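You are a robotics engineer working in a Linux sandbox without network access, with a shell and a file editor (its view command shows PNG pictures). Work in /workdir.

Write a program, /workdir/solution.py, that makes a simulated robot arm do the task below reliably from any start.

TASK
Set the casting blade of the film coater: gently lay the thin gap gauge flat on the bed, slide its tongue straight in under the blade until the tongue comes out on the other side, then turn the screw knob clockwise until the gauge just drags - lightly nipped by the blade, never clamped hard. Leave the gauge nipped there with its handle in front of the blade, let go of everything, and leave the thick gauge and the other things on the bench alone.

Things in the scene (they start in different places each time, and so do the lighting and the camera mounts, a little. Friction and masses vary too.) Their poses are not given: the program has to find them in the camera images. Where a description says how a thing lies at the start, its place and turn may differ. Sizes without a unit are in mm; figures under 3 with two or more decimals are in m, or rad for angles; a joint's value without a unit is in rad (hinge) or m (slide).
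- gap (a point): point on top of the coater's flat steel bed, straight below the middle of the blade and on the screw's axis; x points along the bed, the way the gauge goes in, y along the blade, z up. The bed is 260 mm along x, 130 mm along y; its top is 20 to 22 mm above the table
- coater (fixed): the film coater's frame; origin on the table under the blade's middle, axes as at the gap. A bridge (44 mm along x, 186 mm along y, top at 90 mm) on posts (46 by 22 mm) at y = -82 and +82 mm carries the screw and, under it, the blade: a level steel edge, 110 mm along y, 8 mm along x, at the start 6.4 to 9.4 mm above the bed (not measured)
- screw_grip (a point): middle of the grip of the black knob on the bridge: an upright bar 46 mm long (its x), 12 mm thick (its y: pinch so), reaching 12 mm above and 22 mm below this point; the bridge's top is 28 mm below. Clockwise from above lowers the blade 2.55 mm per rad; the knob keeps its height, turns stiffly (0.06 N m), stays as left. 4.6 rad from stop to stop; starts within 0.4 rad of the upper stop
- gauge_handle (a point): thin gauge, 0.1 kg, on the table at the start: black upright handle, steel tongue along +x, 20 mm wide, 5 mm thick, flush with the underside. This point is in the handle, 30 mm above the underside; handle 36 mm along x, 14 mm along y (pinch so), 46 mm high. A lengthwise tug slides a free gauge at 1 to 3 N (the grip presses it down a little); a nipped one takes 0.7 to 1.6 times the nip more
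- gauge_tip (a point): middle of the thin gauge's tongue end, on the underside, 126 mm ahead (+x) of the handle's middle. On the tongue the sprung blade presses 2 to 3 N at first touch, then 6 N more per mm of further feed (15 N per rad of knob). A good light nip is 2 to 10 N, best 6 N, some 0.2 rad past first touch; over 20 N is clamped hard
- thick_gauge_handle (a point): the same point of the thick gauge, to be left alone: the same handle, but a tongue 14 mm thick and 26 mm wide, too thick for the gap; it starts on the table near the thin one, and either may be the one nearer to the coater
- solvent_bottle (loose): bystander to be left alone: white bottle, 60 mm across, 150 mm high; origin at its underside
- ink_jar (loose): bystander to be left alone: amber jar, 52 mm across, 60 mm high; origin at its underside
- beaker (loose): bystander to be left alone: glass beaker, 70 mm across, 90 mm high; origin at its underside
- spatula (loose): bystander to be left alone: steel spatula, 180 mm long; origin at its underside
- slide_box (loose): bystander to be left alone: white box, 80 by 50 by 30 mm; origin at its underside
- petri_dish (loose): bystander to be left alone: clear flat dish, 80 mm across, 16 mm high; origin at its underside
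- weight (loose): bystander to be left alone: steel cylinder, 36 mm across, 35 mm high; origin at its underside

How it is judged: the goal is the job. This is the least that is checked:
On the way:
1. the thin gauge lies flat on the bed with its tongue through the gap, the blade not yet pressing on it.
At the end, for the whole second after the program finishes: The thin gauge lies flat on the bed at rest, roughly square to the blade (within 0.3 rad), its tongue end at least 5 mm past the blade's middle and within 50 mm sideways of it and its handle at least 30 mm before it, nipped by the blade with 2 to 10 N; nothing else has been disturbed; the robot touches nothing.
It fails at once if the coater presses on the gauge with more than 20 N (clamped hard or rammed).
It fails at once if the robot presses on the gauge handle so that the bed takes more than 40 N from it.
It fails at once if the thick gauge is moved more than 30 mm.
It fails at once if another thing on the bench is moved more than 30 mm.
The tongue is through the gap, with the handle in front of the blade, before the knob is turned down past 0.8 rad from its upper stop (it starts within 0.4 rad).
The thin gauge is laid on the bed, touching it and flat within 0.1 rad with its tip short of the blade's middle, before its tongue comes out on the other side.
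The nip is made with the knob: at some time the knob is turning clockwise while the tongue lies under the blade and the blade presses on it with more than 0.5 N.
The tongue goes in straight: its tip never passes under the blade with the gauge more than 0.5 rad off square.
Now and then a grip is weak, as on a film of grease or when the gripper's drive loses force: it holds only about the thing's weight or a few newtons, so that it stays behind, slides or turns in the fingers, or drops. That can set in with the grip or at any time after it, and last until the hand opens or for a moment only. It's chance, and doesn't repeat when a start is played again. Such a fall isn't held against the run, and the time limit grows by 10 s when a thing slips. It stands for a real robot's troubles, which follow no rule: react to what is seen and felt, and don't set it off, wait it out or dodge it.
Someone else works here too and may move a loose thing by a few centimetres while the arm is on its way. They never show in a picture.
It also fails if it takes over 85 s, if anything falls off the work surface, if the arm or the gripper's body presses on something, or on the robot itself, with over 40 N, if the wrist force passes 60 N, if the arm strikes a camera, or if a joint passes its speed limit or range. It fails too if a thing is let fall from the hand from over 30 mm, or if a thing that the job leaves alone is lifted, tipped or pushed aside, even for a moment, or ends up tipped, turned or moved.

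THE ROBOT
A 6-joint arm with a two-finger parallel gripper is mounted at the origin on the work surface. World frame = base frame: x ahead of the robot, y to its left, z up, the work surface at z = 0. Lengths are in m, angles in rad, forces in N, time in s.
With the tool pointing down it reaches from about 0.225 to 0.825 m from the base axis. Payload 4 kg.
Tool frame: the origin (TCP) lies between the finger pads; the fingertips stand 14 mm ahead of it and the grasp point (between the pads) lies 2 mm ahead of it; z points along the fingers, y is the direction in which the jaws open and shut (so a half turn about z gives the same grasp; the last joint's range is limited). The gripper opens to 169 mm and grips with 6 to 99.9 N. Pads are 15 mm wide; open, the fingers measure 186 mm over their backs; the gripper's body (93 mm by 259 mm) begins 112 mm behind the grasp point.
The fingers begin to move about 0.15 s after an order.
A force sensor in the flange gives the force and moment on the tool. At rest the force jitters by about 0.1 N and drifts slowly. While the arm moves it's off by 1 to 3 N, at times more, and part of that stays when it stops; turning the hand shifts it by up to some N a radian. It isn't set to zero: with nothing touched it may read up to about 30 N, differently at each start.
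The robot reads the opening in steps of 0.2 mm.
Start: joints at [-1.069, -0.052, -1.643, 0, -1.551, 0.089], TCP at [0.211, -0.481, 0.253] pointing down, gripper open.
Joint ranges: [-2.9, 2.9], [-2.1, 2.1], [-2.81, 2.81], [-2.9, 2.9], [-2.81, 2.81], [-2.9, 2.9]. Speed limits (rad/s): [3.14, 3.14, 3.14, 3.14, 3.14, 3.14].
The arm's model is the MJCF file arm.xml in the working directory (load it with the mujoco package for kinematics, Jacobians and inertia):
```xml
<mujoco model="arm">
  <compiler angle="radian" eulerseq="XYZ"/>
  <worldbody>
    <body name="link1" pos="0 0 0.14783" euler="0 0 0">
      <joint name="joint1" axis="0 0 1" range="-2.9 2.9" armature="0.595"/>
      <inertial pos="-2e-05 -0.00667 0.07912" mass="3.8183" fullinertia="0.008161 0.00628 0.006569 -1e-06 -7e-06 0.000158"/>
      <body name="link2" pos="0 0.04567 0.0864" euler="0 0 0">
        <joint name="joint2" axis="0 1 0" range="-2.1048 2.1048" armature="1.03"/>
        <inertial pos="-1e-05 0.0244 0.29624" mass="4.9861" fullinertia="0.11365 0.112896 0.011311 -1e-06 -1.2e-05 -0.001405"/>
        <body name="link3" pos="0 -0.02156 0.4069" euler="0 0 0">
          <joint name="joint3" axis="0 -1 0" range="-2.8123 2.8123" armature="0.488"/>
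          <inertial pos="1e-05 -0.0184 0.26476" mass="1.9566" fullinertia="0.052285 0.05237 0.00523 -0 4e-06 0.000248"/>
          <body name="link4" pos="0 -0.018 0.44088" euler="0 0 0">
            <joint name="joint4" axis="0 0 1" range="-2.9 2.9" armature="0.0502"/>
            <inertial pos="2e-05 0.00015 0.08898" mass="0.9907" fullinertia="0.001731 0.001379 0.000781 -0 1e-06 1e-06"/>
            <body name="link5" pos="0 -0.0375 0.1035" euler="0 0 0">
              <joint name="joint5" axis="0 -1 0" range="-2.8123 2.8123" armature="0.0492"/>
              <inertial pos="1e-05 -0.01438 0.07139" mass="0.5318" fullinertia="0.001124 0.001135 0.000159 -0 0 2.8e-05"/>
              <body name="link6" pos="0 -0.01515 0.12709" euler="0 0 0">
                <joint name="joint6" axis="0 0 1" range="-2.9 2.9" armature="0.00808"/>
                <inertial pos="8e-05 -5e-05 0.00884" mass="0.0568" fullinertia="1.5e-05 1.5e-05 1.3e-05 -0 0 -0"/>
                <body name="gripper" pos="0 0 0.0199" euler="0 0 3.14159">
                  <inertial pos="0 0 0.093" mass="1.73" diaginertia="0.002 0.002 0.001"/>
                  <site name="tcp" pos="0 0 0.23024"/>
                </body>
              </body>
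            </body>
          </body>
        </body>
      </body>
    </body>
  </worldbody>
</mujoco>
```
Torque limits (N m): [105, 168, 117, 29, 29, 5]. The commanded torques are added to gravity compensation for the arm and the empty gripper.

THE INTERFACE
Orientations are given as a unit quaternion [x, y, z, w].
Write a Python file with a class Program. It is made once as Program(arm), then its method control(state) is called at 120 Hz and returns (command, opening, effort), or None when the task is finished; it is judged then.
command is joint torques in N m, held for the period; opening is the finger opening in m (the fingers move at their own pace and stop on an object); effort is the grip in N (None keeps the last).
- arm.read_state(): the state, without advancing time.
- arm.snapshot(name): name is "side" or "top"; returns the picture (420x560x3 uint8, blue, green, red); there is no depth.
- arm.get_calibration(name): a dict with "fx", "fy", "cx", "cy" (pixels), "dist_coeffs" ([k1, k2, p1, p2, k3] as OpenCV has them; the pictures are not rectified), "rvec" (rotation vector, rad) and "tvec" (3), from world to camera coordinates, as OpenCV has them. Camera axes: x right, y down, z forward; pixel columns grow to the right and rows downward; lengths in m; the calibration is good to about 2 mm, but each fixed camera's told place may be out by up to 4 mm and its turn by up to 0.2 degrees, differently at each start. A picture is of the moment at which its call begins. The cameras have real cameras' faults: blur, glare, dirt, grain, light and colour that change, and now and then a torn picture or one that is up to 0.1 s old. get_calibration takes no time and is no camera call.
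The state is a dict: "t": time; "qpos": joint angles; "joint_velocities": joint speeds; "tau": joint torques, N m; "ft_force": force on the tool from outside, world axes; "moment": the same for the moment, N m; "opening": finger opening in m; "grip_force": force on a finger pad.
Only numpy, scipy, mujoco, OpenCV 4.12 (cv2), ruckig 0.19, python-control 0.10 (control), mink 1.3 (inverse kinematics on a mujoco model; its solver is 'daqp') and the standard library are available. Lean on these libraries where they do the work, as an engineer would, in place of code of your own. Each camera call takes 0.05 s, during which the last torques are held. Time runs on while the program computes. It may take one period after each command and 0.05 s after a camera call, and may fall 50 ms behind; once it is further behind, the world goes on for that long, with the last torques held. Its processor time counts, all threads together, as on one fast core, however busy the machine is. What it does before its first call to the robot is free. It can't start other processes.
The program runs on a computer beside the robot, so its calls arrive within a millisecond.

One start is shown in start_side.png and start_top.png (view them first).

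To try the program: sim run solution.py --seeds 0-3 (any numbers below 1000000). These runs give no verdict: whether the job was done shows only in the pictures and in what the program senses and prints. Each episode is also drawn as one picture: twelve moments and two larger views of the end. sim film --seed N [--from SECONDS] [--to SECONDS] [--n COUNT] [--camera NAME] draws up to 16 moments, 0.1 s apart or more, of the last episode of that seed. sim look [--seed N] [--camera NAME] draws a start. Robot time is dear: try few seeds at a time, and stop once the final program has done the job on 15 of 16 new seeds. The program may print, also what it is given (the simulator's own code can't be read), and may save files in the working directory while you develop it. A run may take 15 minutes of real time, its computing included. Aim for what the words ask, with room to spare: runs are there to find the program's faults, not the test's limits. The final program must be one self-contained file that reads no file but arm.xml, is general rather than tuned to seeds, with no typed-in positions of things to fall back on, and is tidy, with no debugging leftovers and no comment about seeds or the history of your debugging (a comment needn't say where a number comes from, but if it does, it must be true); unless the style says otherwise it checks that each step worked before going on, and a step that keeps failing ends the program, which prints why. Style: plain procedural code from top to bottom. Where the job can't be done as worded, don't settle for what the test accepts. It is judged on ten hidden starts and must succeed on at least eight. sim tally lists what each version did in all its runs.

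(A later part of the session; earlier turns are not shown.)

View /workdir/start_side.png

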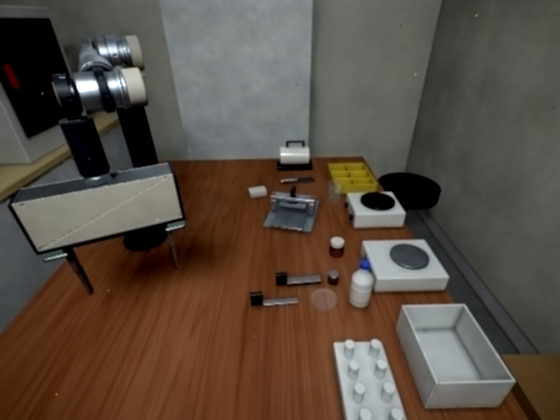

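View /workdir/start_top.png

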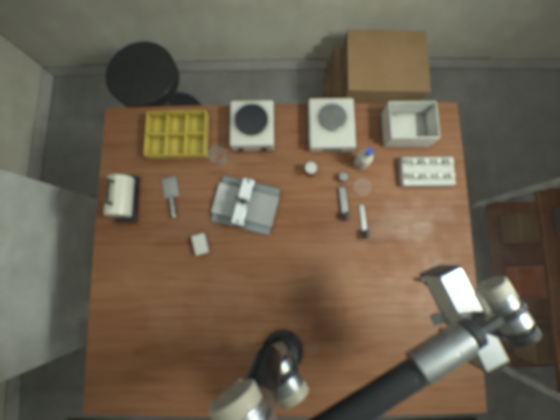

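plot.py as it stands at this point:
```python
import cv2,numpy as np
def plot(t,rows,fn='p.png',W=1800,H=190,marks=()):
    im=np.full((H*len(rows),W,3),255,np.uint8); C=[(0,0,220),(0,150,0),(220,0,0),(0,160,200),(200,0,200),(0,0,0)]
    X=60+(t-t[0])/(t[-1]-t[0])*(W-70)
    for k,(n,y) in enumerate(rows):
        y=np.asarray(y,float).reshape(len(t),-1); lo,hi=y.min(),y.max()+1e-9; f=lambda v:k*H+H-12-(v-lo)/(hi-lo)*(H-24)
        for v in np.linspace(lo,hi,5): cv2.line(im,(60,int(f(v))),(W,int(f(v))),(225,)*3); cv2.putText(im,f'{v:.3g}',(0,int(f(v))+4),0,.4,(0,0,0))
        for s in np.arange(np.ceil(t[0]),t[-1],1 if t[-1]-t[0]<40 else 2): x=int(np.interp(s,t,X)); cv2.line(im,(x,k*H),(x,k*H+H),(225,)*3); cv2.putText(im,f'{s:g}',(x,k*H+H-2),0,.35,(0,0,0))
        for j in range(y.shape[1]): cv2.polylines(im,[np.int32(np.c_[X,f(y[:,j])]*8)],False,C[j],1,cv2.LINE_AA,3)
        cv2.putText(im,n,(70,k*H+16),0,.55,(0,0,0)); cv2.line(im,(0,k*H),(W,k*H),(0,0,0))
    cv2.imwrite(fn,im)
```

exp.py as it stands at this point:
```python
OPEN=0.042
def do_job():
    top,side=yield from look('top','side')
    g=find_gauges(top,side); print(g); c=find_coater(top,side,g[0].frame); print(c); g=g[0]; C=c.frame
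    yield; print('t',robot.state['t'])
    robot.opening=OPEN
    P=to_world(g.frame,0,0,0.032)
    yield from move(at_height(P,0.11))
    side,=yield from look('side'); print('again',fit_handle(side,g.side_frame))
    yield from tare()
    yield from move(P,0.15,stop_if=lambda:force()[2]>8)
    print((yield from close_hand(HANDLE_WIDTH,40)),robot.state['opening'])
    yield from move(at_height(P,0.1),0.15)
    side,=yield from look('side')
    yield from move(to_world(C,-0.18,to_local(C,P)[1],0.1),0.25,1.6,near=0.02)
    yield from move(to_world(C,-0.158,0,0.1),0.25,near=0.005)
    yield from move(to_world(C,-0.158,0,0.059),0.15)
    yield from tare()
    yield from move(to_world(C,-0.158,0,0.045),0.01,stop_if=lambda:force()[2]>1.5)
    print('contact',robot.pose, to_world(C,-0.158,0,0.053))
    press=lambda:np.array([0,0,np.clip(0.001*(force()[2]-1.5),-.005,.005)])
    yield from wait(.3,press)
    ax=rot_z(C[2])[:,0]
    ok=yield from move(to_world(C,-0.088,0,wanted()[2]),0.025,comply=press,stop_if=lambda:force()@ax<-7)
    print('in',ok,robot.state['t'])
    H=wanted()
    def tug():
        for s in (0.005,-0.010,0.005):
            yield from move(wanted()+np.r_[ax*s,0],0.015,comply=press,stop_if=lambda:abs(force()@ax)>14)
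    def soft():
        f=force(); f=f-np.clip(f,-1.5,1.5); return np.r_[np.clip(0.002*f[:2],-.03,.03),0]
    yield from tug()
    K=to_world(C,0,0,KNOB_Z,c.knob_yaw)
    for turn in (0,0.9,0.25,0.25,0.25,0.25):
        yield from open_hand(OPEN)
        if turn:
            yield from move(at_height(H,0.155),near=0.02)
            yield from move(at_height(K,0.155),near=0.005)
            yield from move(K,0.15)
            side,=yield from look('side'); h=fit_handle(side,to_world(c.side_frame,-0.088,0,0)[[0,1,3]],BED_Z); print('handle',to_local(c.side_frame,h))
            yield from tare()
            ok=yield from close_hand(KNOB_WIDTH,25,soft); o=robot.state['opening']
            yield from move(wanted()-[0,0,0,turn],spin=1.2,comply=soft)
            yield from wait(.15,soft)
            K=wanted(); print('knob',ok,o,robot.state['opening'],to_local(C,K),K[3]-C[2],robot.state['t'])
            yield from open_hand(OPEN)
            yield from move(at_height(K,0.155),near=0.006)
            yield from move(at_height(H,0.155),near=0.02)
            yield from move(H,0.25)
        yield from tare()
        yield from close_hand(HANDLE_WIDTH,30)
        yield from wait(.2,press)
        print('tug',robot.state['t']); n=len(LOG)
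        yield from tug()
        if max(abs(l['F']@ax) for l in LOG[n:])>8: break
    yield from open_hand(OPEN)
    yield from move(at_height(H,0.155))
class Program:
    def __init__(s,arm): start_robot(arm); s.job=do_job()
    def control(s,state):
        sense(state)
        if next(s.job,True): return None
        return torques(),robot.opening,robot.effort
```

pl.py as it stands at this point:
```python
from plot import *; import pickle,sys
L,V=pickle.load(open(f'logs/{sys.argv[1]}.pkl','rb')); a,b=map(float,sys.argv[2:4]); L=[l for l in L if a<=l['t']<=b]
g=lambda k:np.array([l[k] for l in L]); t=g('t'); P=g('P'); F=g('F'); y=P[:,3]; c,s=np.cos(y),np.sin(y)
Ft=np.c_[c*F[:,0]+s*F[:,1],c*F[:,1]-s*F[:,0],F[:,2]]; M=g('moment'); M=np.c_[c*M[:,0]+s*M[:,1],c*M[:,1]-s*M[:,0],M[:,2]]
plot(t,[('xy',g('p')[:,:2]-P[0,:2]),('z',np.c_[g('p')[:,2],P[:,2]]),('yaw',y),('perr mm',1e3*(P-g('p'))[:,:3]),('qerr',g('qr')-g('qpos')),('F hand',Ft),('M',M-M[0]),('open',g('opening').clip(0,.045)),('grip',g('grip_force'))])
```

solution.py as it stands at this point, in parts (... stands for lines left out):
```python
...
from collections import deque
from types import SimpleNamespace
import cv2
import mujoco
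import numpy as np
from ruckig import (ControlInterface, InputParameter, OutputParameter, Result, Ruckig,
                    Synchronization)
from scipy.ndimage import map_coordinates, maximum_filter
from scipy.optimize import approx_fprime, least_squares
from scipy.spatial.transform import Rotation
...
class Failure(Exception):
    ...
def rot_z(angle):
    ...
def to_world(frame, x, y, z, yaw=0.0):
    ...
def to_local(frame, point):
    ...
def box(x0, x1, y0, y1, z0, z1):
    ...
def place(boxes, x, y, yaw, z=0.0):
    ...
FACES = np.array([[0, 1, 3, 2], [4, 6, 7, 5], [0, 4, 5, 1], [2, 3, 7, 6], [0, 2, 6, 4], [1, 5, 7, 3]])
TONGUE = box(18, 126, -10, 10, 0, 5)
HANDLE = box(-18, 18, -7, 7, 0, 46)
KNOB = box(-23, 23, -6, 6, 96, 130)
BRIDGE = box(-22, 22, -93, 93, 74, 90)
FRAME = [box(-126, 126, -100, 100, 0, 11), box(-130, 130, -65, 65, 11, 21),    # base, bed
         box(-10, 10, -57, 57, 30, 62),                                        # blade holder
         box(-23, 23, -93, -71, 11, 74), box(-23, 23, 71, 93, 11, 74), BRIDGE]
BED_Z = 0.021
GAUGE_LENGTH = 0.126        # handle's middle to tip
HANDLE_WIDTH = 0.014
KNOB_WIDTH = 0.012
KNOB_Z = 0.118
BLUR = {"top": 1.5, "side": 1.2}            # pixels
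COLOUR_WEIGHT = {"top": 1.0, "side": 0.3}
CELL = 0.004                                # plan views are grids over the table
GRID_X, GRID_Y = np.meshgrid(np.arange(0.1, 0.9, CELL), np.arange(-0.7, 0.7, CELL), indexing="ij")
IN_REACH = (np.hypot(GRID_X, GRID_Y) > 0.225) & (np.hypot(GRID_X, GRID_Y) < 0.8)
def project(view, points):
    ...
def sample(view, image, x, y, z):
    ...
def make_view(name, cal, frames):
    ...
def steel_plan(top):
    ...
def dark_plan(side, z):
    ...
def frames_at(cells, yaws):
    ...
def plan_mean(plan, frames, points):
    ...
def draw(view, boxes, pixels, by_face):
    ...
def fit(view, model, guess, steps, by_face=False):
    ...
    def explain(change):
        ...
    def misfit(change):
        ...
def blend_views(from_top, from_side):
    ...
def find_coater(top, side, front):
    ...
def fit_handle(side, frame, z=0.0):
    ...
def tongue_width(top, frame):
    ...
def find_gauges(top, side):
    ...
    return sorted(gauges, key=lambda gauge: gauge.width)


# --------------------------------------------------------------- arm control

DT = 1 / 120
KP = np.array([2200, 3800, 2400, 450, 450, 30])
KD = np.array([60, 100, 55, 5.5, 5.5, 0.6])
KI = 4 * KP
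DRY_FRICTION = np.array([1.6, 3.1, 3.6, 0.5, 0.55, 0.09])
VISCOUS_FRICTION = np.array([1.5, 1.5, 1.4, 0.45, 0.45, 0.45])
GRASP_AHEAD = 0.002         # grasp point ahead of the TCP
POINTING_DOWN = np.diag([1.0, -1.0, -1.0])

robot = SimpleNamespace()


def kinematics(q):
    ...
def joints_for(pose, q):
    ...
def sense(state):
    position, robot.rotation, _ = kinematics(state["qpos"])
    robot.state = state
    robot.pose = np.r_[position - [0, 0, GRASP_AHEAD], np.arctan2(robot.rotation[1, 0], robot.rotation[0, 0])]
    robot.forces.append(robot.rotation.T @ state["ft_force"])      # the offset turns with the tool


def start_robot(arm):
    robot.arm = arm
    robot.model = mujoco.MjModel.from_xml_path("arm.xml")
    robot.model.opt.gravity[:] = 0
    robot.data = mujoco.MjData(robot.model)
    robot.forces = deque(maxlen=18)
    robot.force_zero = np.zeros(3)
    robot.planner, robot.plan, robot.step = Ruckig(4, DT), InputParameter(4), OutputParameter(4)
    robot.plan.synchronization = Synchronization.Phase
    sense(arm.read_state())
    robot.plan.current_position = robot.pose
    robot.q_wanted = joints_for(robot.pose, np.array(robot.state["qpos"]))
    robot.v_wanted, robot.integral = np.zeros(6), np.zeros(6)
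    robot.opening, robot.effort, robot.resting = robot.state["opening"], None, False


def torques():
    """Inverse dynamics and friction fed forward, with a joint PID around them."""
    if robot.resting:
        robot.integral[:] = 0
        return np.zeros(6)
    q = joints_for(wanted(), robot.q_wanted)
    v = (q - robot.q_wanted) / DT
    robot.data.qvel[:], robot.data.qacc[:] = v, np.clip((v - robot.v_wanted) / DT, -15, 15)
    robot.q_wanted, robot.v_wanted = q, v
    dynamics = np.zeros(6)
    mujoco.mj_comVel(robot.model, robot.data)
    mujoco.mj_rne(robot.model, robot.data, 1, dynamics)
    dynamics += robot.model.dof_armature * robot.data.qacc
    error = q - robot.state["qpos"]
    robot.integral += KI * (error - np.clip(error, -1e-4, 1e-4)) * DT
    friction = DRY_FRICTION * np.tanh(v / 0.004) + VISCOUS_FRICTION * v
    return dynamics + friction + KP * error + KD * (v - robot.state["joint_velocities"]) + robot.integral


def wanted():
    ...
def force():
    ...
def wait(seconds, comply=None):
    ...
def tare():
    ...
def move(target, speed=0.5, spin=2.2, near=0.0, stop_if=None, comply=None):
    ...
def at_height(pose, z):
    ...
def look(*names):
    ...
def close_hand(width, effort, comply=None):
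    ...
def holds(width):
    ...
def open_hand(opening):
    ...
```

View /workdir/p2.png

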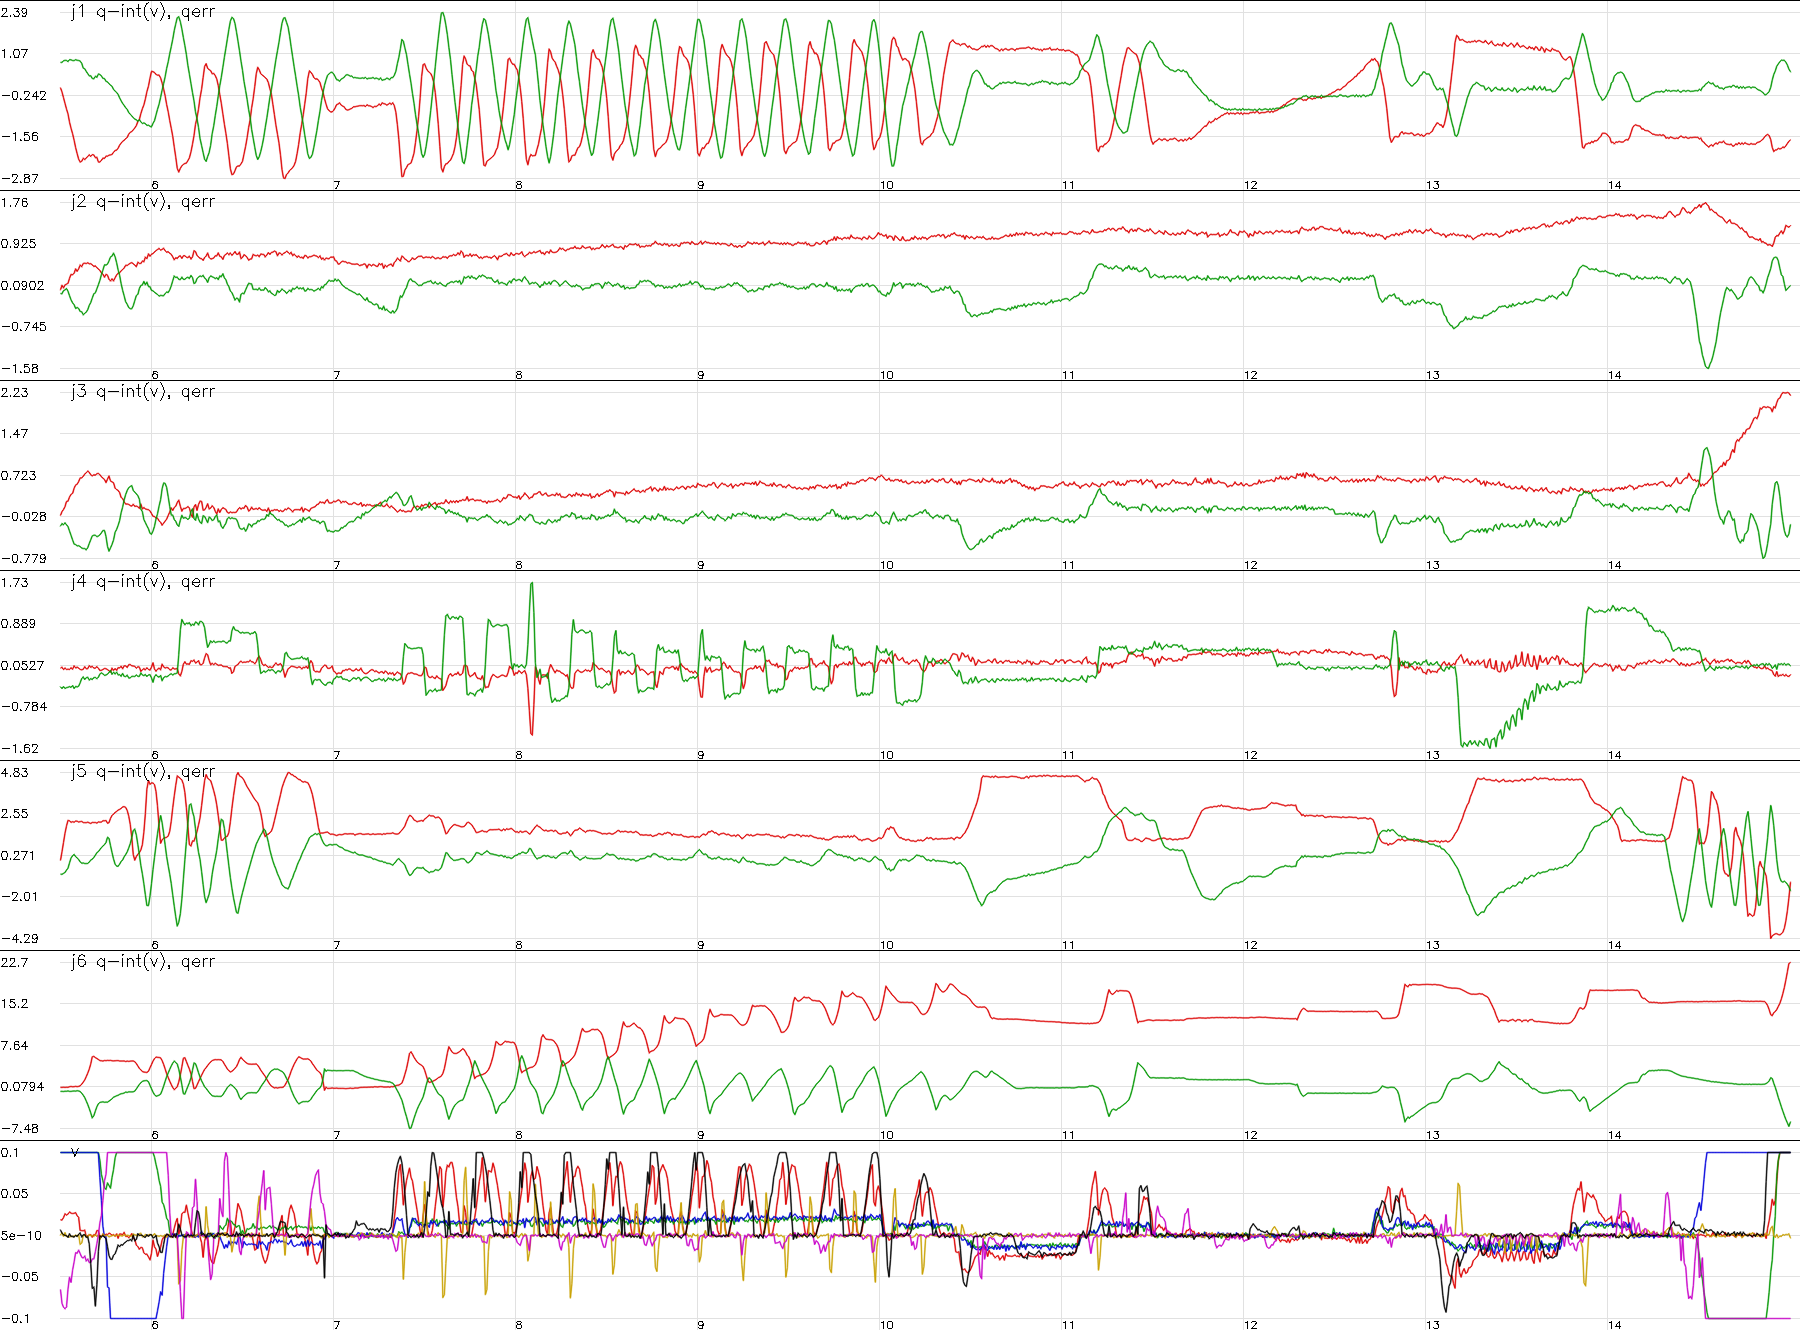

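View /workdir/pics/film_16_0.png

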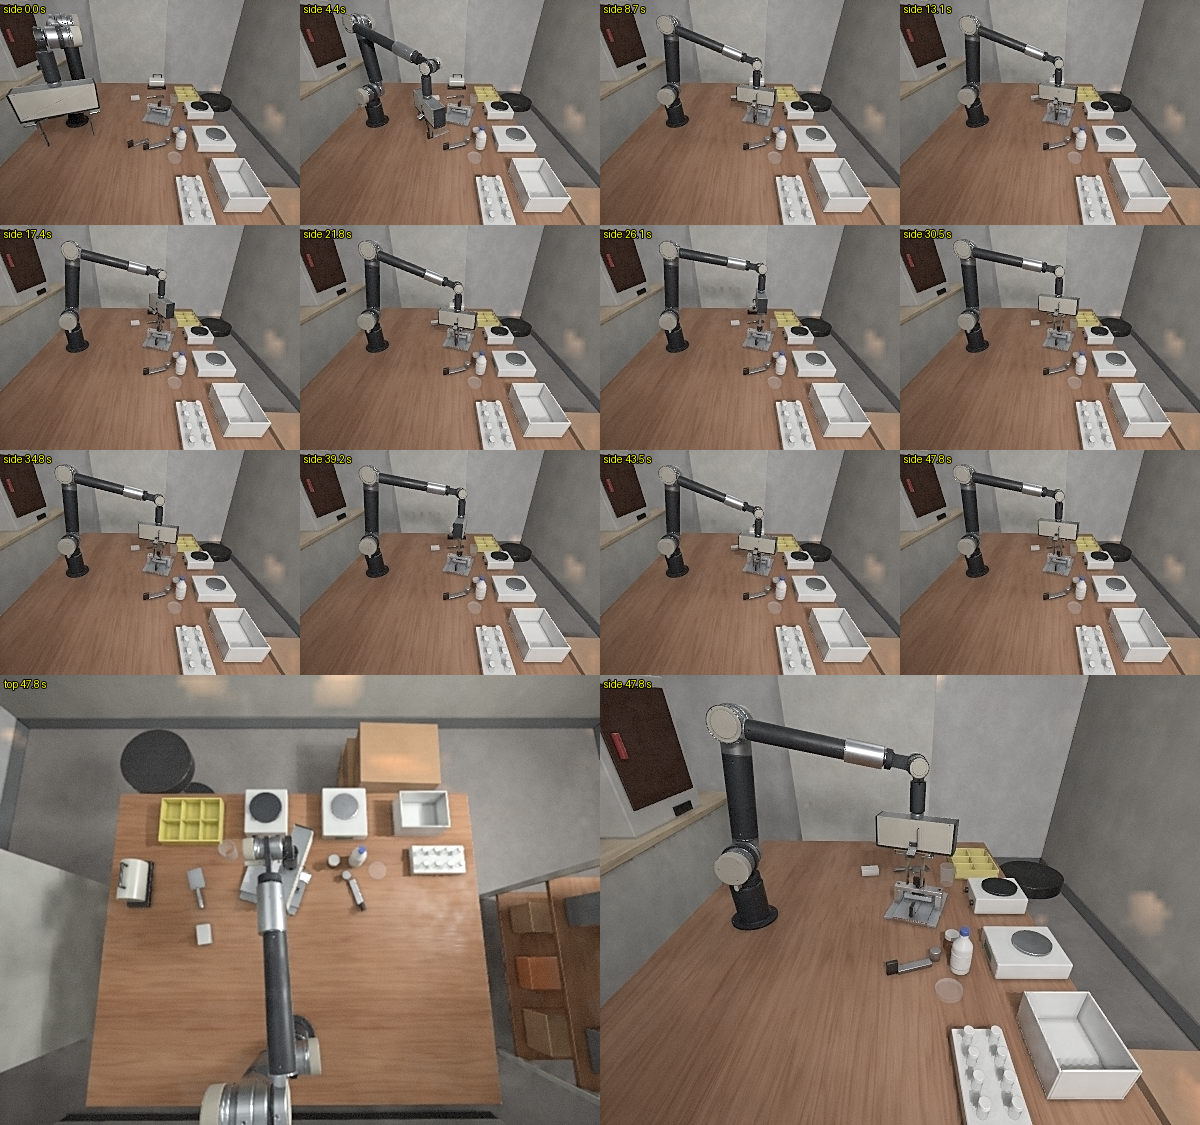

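```bash
cd /workdir; python - <<'E'
s=open('solution.py').read()
s=s.replace('''    robot.state = state
''','''    before, robot.state = robot.state, state
    elapsed = state["t"] - before["t"]
    play = state["qpos"] - robot.q_motor - elapsed * (state["joint_velocities"] + before["joint_velocities"]) / 2
    robot.q_motor = state["qpos"] - np.clip(play * np.exp(-elapsed * LINK_TRUST), -0.004, 0.004)
''')
s=s.replace("    sense(arm.read_state())\n","    robot.state = arm.read_state()\n    robot.q_motor = np.array(robot.state[\"qpos\"])\n    sense(robot.state)\n")
s=s.replace('error = q - robot.state["qpos"]','error = q - robot.q_motor')
s=s.replace("GRASP_AHEAD = ","""# The angles are read beyond the gears' play and the speeds before it. A stiff loop on the angles
# rattles, so it runs on the integrated speeds, drawn towards the angles at these rates (1/s).
LINK_TRUST = np.array([2.5, 20, 20, 2.5, 2.5, 2.5])
GRASP_AHEAD = """,1)
s=s.replace("55, 5.5, 5.5, 0.6]","52, 4.8, 4.8, 0.6]")
open('solution.py','w').write(s)
s=open('exp.py').read()
s=s.replace("for s in (0.005,-0.010,0.005)","for s in (0.006,-0.012,0.006)").replace("(0,0.9,0.25,0.25,0.25,0.25)","(0,0.8,0.2,0.2,0.2,0.2,.2,.2)").replace(">8: break",">10: break")
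open('exp.py','w').write(s)
E
cat solution.py exp.py devtail.py > dev.py; sim run dev.py --seeds 1-2 2>&1 | cut -c1-200;  python pl.py 2143 0 90
```

View /workdir/p.png

```text
seed 1: ran (34.76 s, 0.26 s of it while the program computed)
  peaks (forces smoothed over 0.04 s; joint_speed as a share of its limit): {'wrist_N': 9.26, 'joint_speed': 0.82}
  printed:
    Traceback (most recent call last):
      File "/workdir/dev.py", line 498, in _control
        try: out=_ctl(s,state)
                 ~~~~^^^^^^^^^
      File "/workdir/dev.py", line 485, in control
        if next(s.job,True): return None
           ~~~~^^^^^^^^^^^^
      File "/workdir/dev.py", line 463, in do_job
        side,=yield from look('side'); h=fit_handle(side,to_world(c.side_frame,-0.088,0,0)[[0,1,3]],BED_Z); print('handle',to_local(c.side_frame,h))
                                                                                                                           ~~~~~~~~^^^^^^^^^^^^^^^^
      File "/workdir/dev.py", line 40, in to_local
        return rot_z(-frame[2])[:2, :2] @ (point[:2] - frame[:2])
                                           ~~~~~^^^^
    TypeError: 'NoneType' object is not subscriptable
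    [namespace(frame=array([ 0.39391044, -0.29537991, -0.1902366 ]), side_frame=array([ 0.39711623, -0.30269791, -0.1902366 ]), width=np.float32(0.02609794)), namespace(frame=array([ 0.50904028, -0.38
    namespace(frame=array([0.510712  , 0.08296721, 1.8666842 ]), side_frame=array([0.51232532, 0.07409756, 1.86521834]), knob_yaw=np.float64(-0.17670142676309653))
    t 0.6
    again [ 0.39701054 -0.30286693 -0.1902366 ]
    True 0.013668
    contact [ 0.55676577 -0.06847075  0.05346311  1.86621583] [ 0.5567831  -0.06816668  0.053       1.8666842 ]
    in True 10.6333
    tug 13.5417
    handle [-0.08174436 -0.00389752]
    knob True 0.011832 0.011832 [-0.00133171 -0.00281217] -0.9767014267630967 18.8917
    tug 21.625
    handle [-0.08315359 -0.00381967]
    knob True 0.011832 0.011832 [-0.00133171 -0.00281217] -1.1767014267630964 26.7
    tug 29.5083
    log 2143
seed 2: ran (74.83 s, 0.64 s of it while the program computed)
  peaks (forces smoothed over 0.04 s; joint_speed as a share of its limit): {'wrist_N': 15.27, 'joint_speed': 0.82}; upsets: ['gauge was moved 19 mm at 1.0 s']
  printed:
    [namespace(frame=array([ 0.41489286, -0.34593929, -0.33194705]), side_frame=array([ 0.41626752, -0.34459104, -0.33194705]), width=np.float32(0.028668806)), namespace(frame=array([ 0.52667538, -0.2
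    namespace(frame=array([0.49311755, 0.11527091, 1.3019894 ]), side_frame=array([0.49399337, 0.11051922, 1.2978364 ]), knob_yaw=np.float64(-0.08829463294724149))
    t 0.6
    again [ 0.43374505 -0.35263084 -0.33194705]
    True 0.013668
    contact [ 0.45097102 -0.03731123  0.05259368  1.30142721] [ 0.45115569 -0.03705507  0.053       1.3019894 ]
    in True 9.9917
    tug 12.9083
    handle [-0.0708588  -0.00353664]
    knob True 0.011832 0.011832 [2.17028289e-05 6.74694401e-03] -0.8882946329472416 18.2667
    tug 20.975
    handle [-0.07156704 -0.00313802]
    knob True 0.011832 0.011832 [2.17028289e-05 6.74694401e-03] -1.0882946329472416 26.0167
    tug 28.8
    handle [-0.07297382 -0.00333036]
    knob True 0.011832 0.011832 [2.73956277e-05 6.74851223e-03] -1.2882946329472416 33.9333
    tug 36.7917
    handle [-0.07359606 -0.00301171]
    knob True 0.011832 0.011832 [-0.00059191  0.00657791] -1.4882946329472415 42.025
    tug 44.9583
    handle [-0.07388962 -0.00253706]
    knob True 0.011832 0.011832 [-0.00061751  0.00657086] -1.6882946329472412 50.2667
    tug 53.275
    handle [-0.07664326 -0.00233707]
    knob True 0.011832 0.011832 [-0.00061751  0.00657086] -1.8882946329472414 58.675
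    tug 61.7667
    handle [-0.07661494 -0.00302643]
    knob True 0.011832 0.011832 [-0.00061751  0.00657086] -2.0882946329472407 67.2667
    tug 70.4333
    log 32882
seed 1 drawn, picture: /workdir/pics/film_18_1.png
seed 2 drawn, picture: /workdir/pics/film_18_2.png
2 run
```

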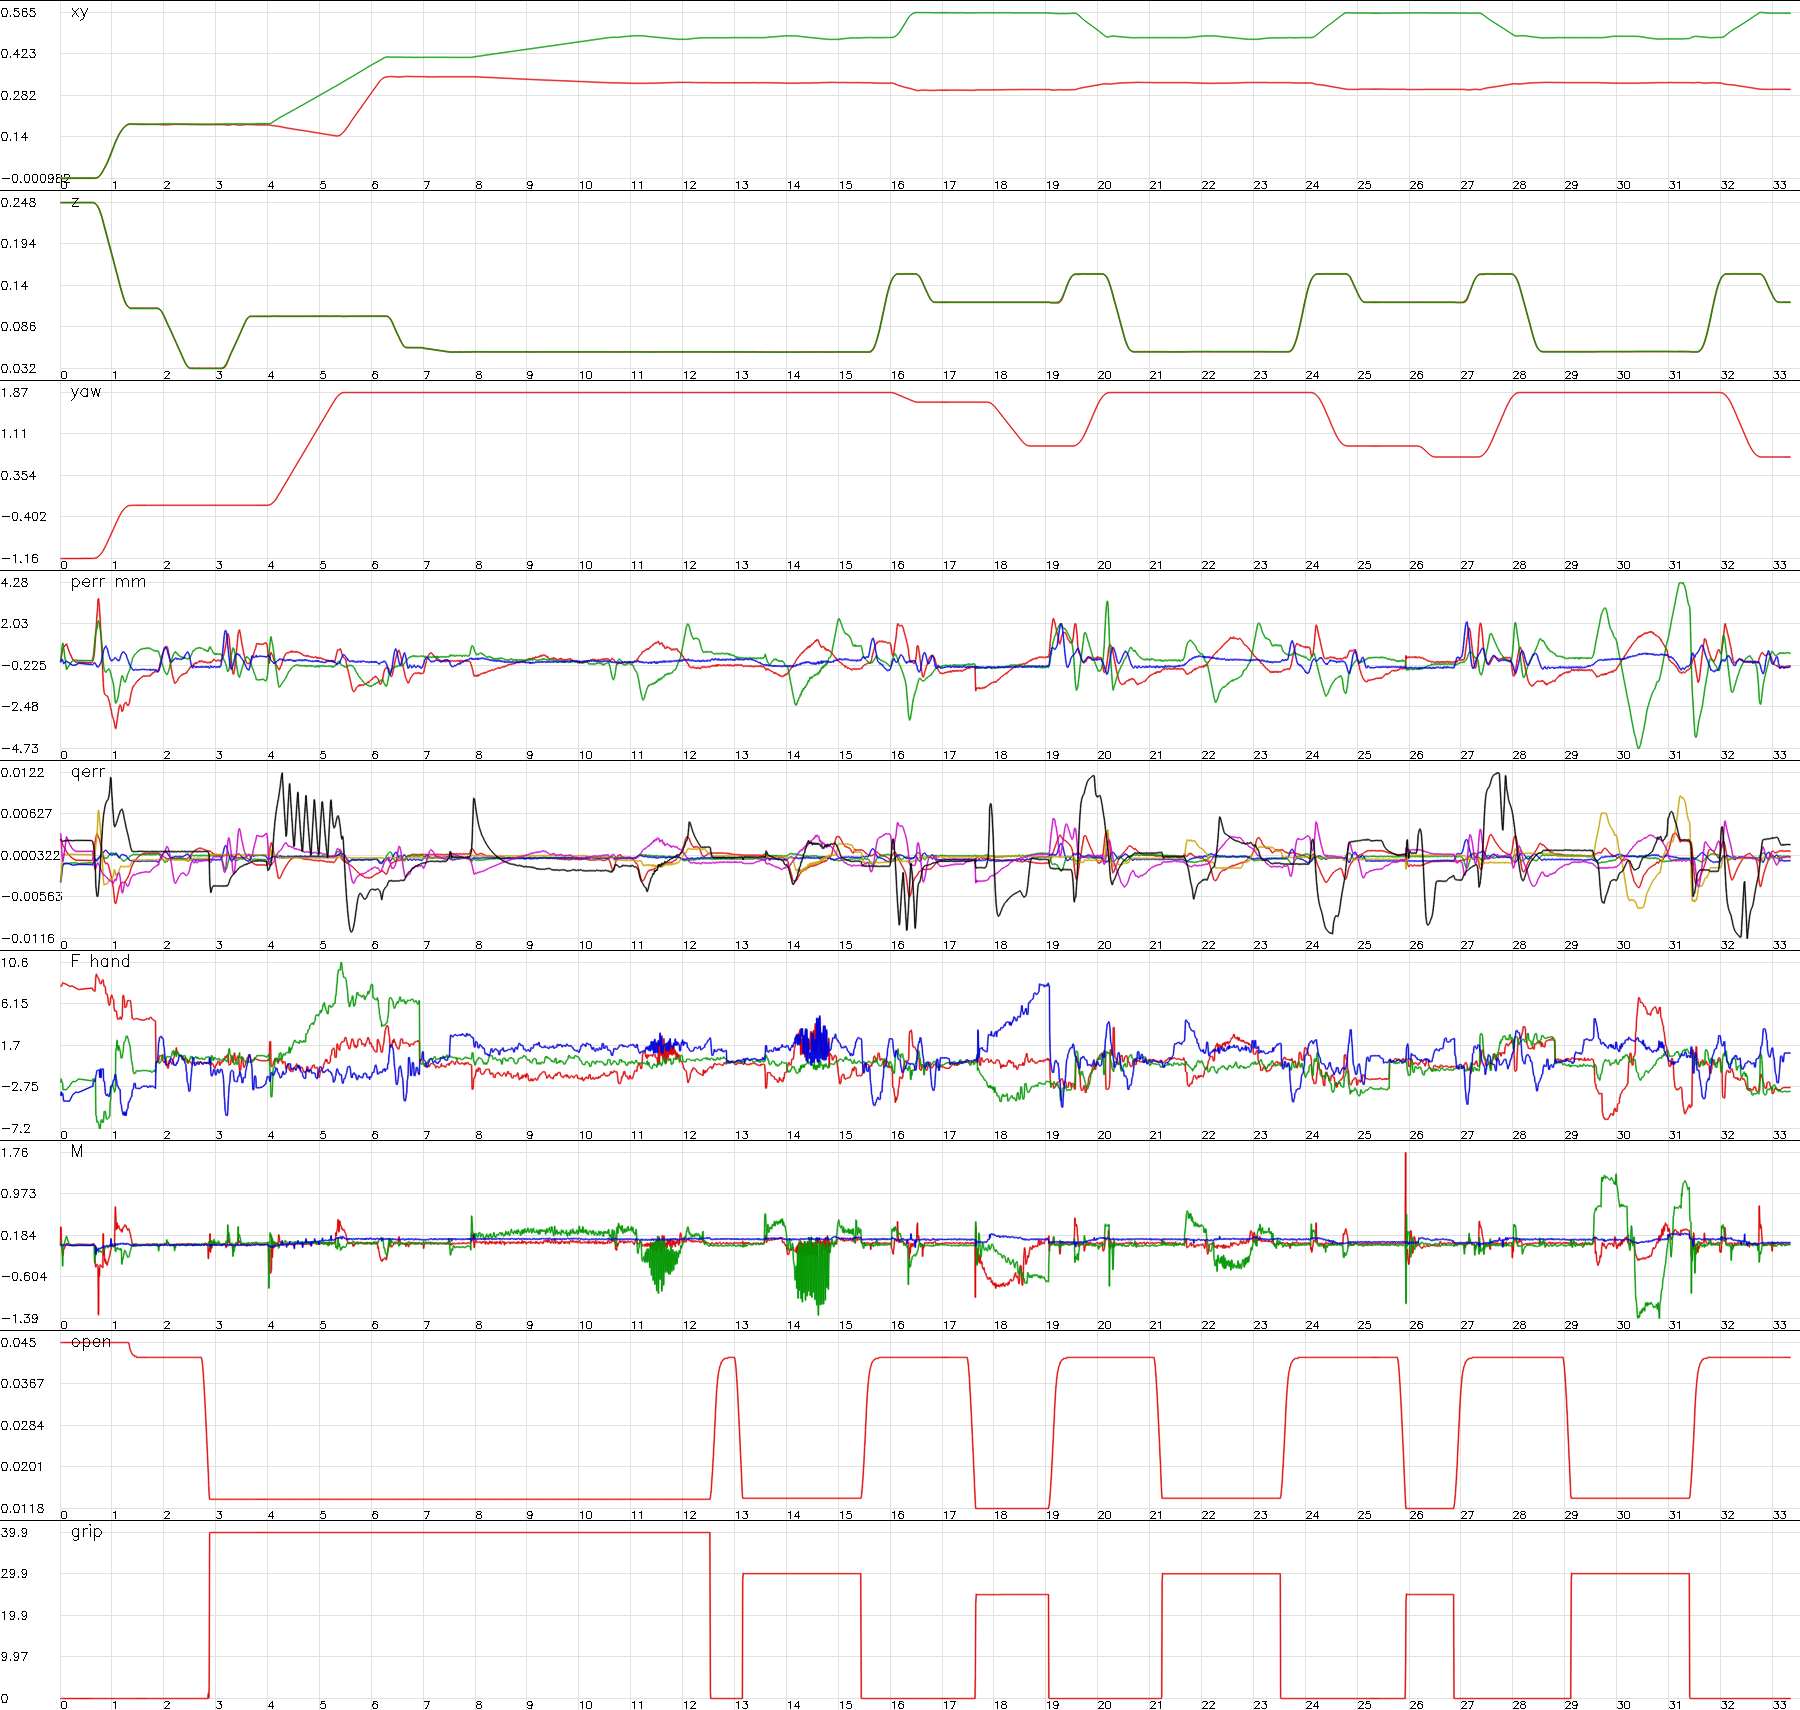

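```bash
cd /workdir; cat > tg.py <<'E'
from plot import *; import pickle,sys
L,V=pickle.load(open(f'logs/{sys.argv[1]}.pkl','rb')); L=[l for l in L if abs(l['opening']-.014)<.001 and l['p'][2]<.06 and l['t']>float(sys.argv[2])]
g=lambda k:np.array([l[k] for l in L]); t=np.arange(len(L))/120; P=g('P'); F=g('F'); y=P[:,3]; c,s=np.cos(y),np.sin(y)
Ft=np.c_[c*F[:,0]+s*F[:,1],c*F[:,1]-s*F[:,0],F[:,2]]; M=g('moment'); M=np.c_[c*M[:,0]+s*M[:,1],c*M[:,1]-s*M[:,0],M[:,2]]
x=lambda p:((p[:,0]-P[0,0])*c+(p[:,1]-P[0,1])*s)*1e3
plot(t,[('x',np.c_[x(P),x(g('p'))]),('z',np.c_[P[:,2],g('p')[:,2]]*1e3),('F',Ft),('My',M[:,1]),('My about grasp',M[:,1]+.232*Ft[:,0])],H=280)
E
python tg.py 32882 11
cat > vw.py <<'E'
import pickle,sys,cv2,numpy as np
T=[]
for k in sys.argv[1:]:
    L,V=pickle.load(open(f'logs/{k}.pkl','rb'))
    for t,n,cal,fr,P in V:
        if n=='side' and t>1:
            im=cv2.resize(np.median(fr,0).astype(np.uint8)[150:330,190:370],None,fx=2.5,fy=2.5,interpolation=cv2.INTER_CUBIC); cv2.putText(im,f'{k} {t:.1f}',(5,20),0,.6,(0,255,255)); T.append(im)
T=T[:16]; T+=[T[0]*0]*(-len(T)%4); cv2.imwrite('z.png',np.vstack([np.hstack(T[i:i+4]) for i in range(0,len(T),4)]))
E
python vw.py 2143 32882
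```

View /workdir/p.png

View /workdir/z.png

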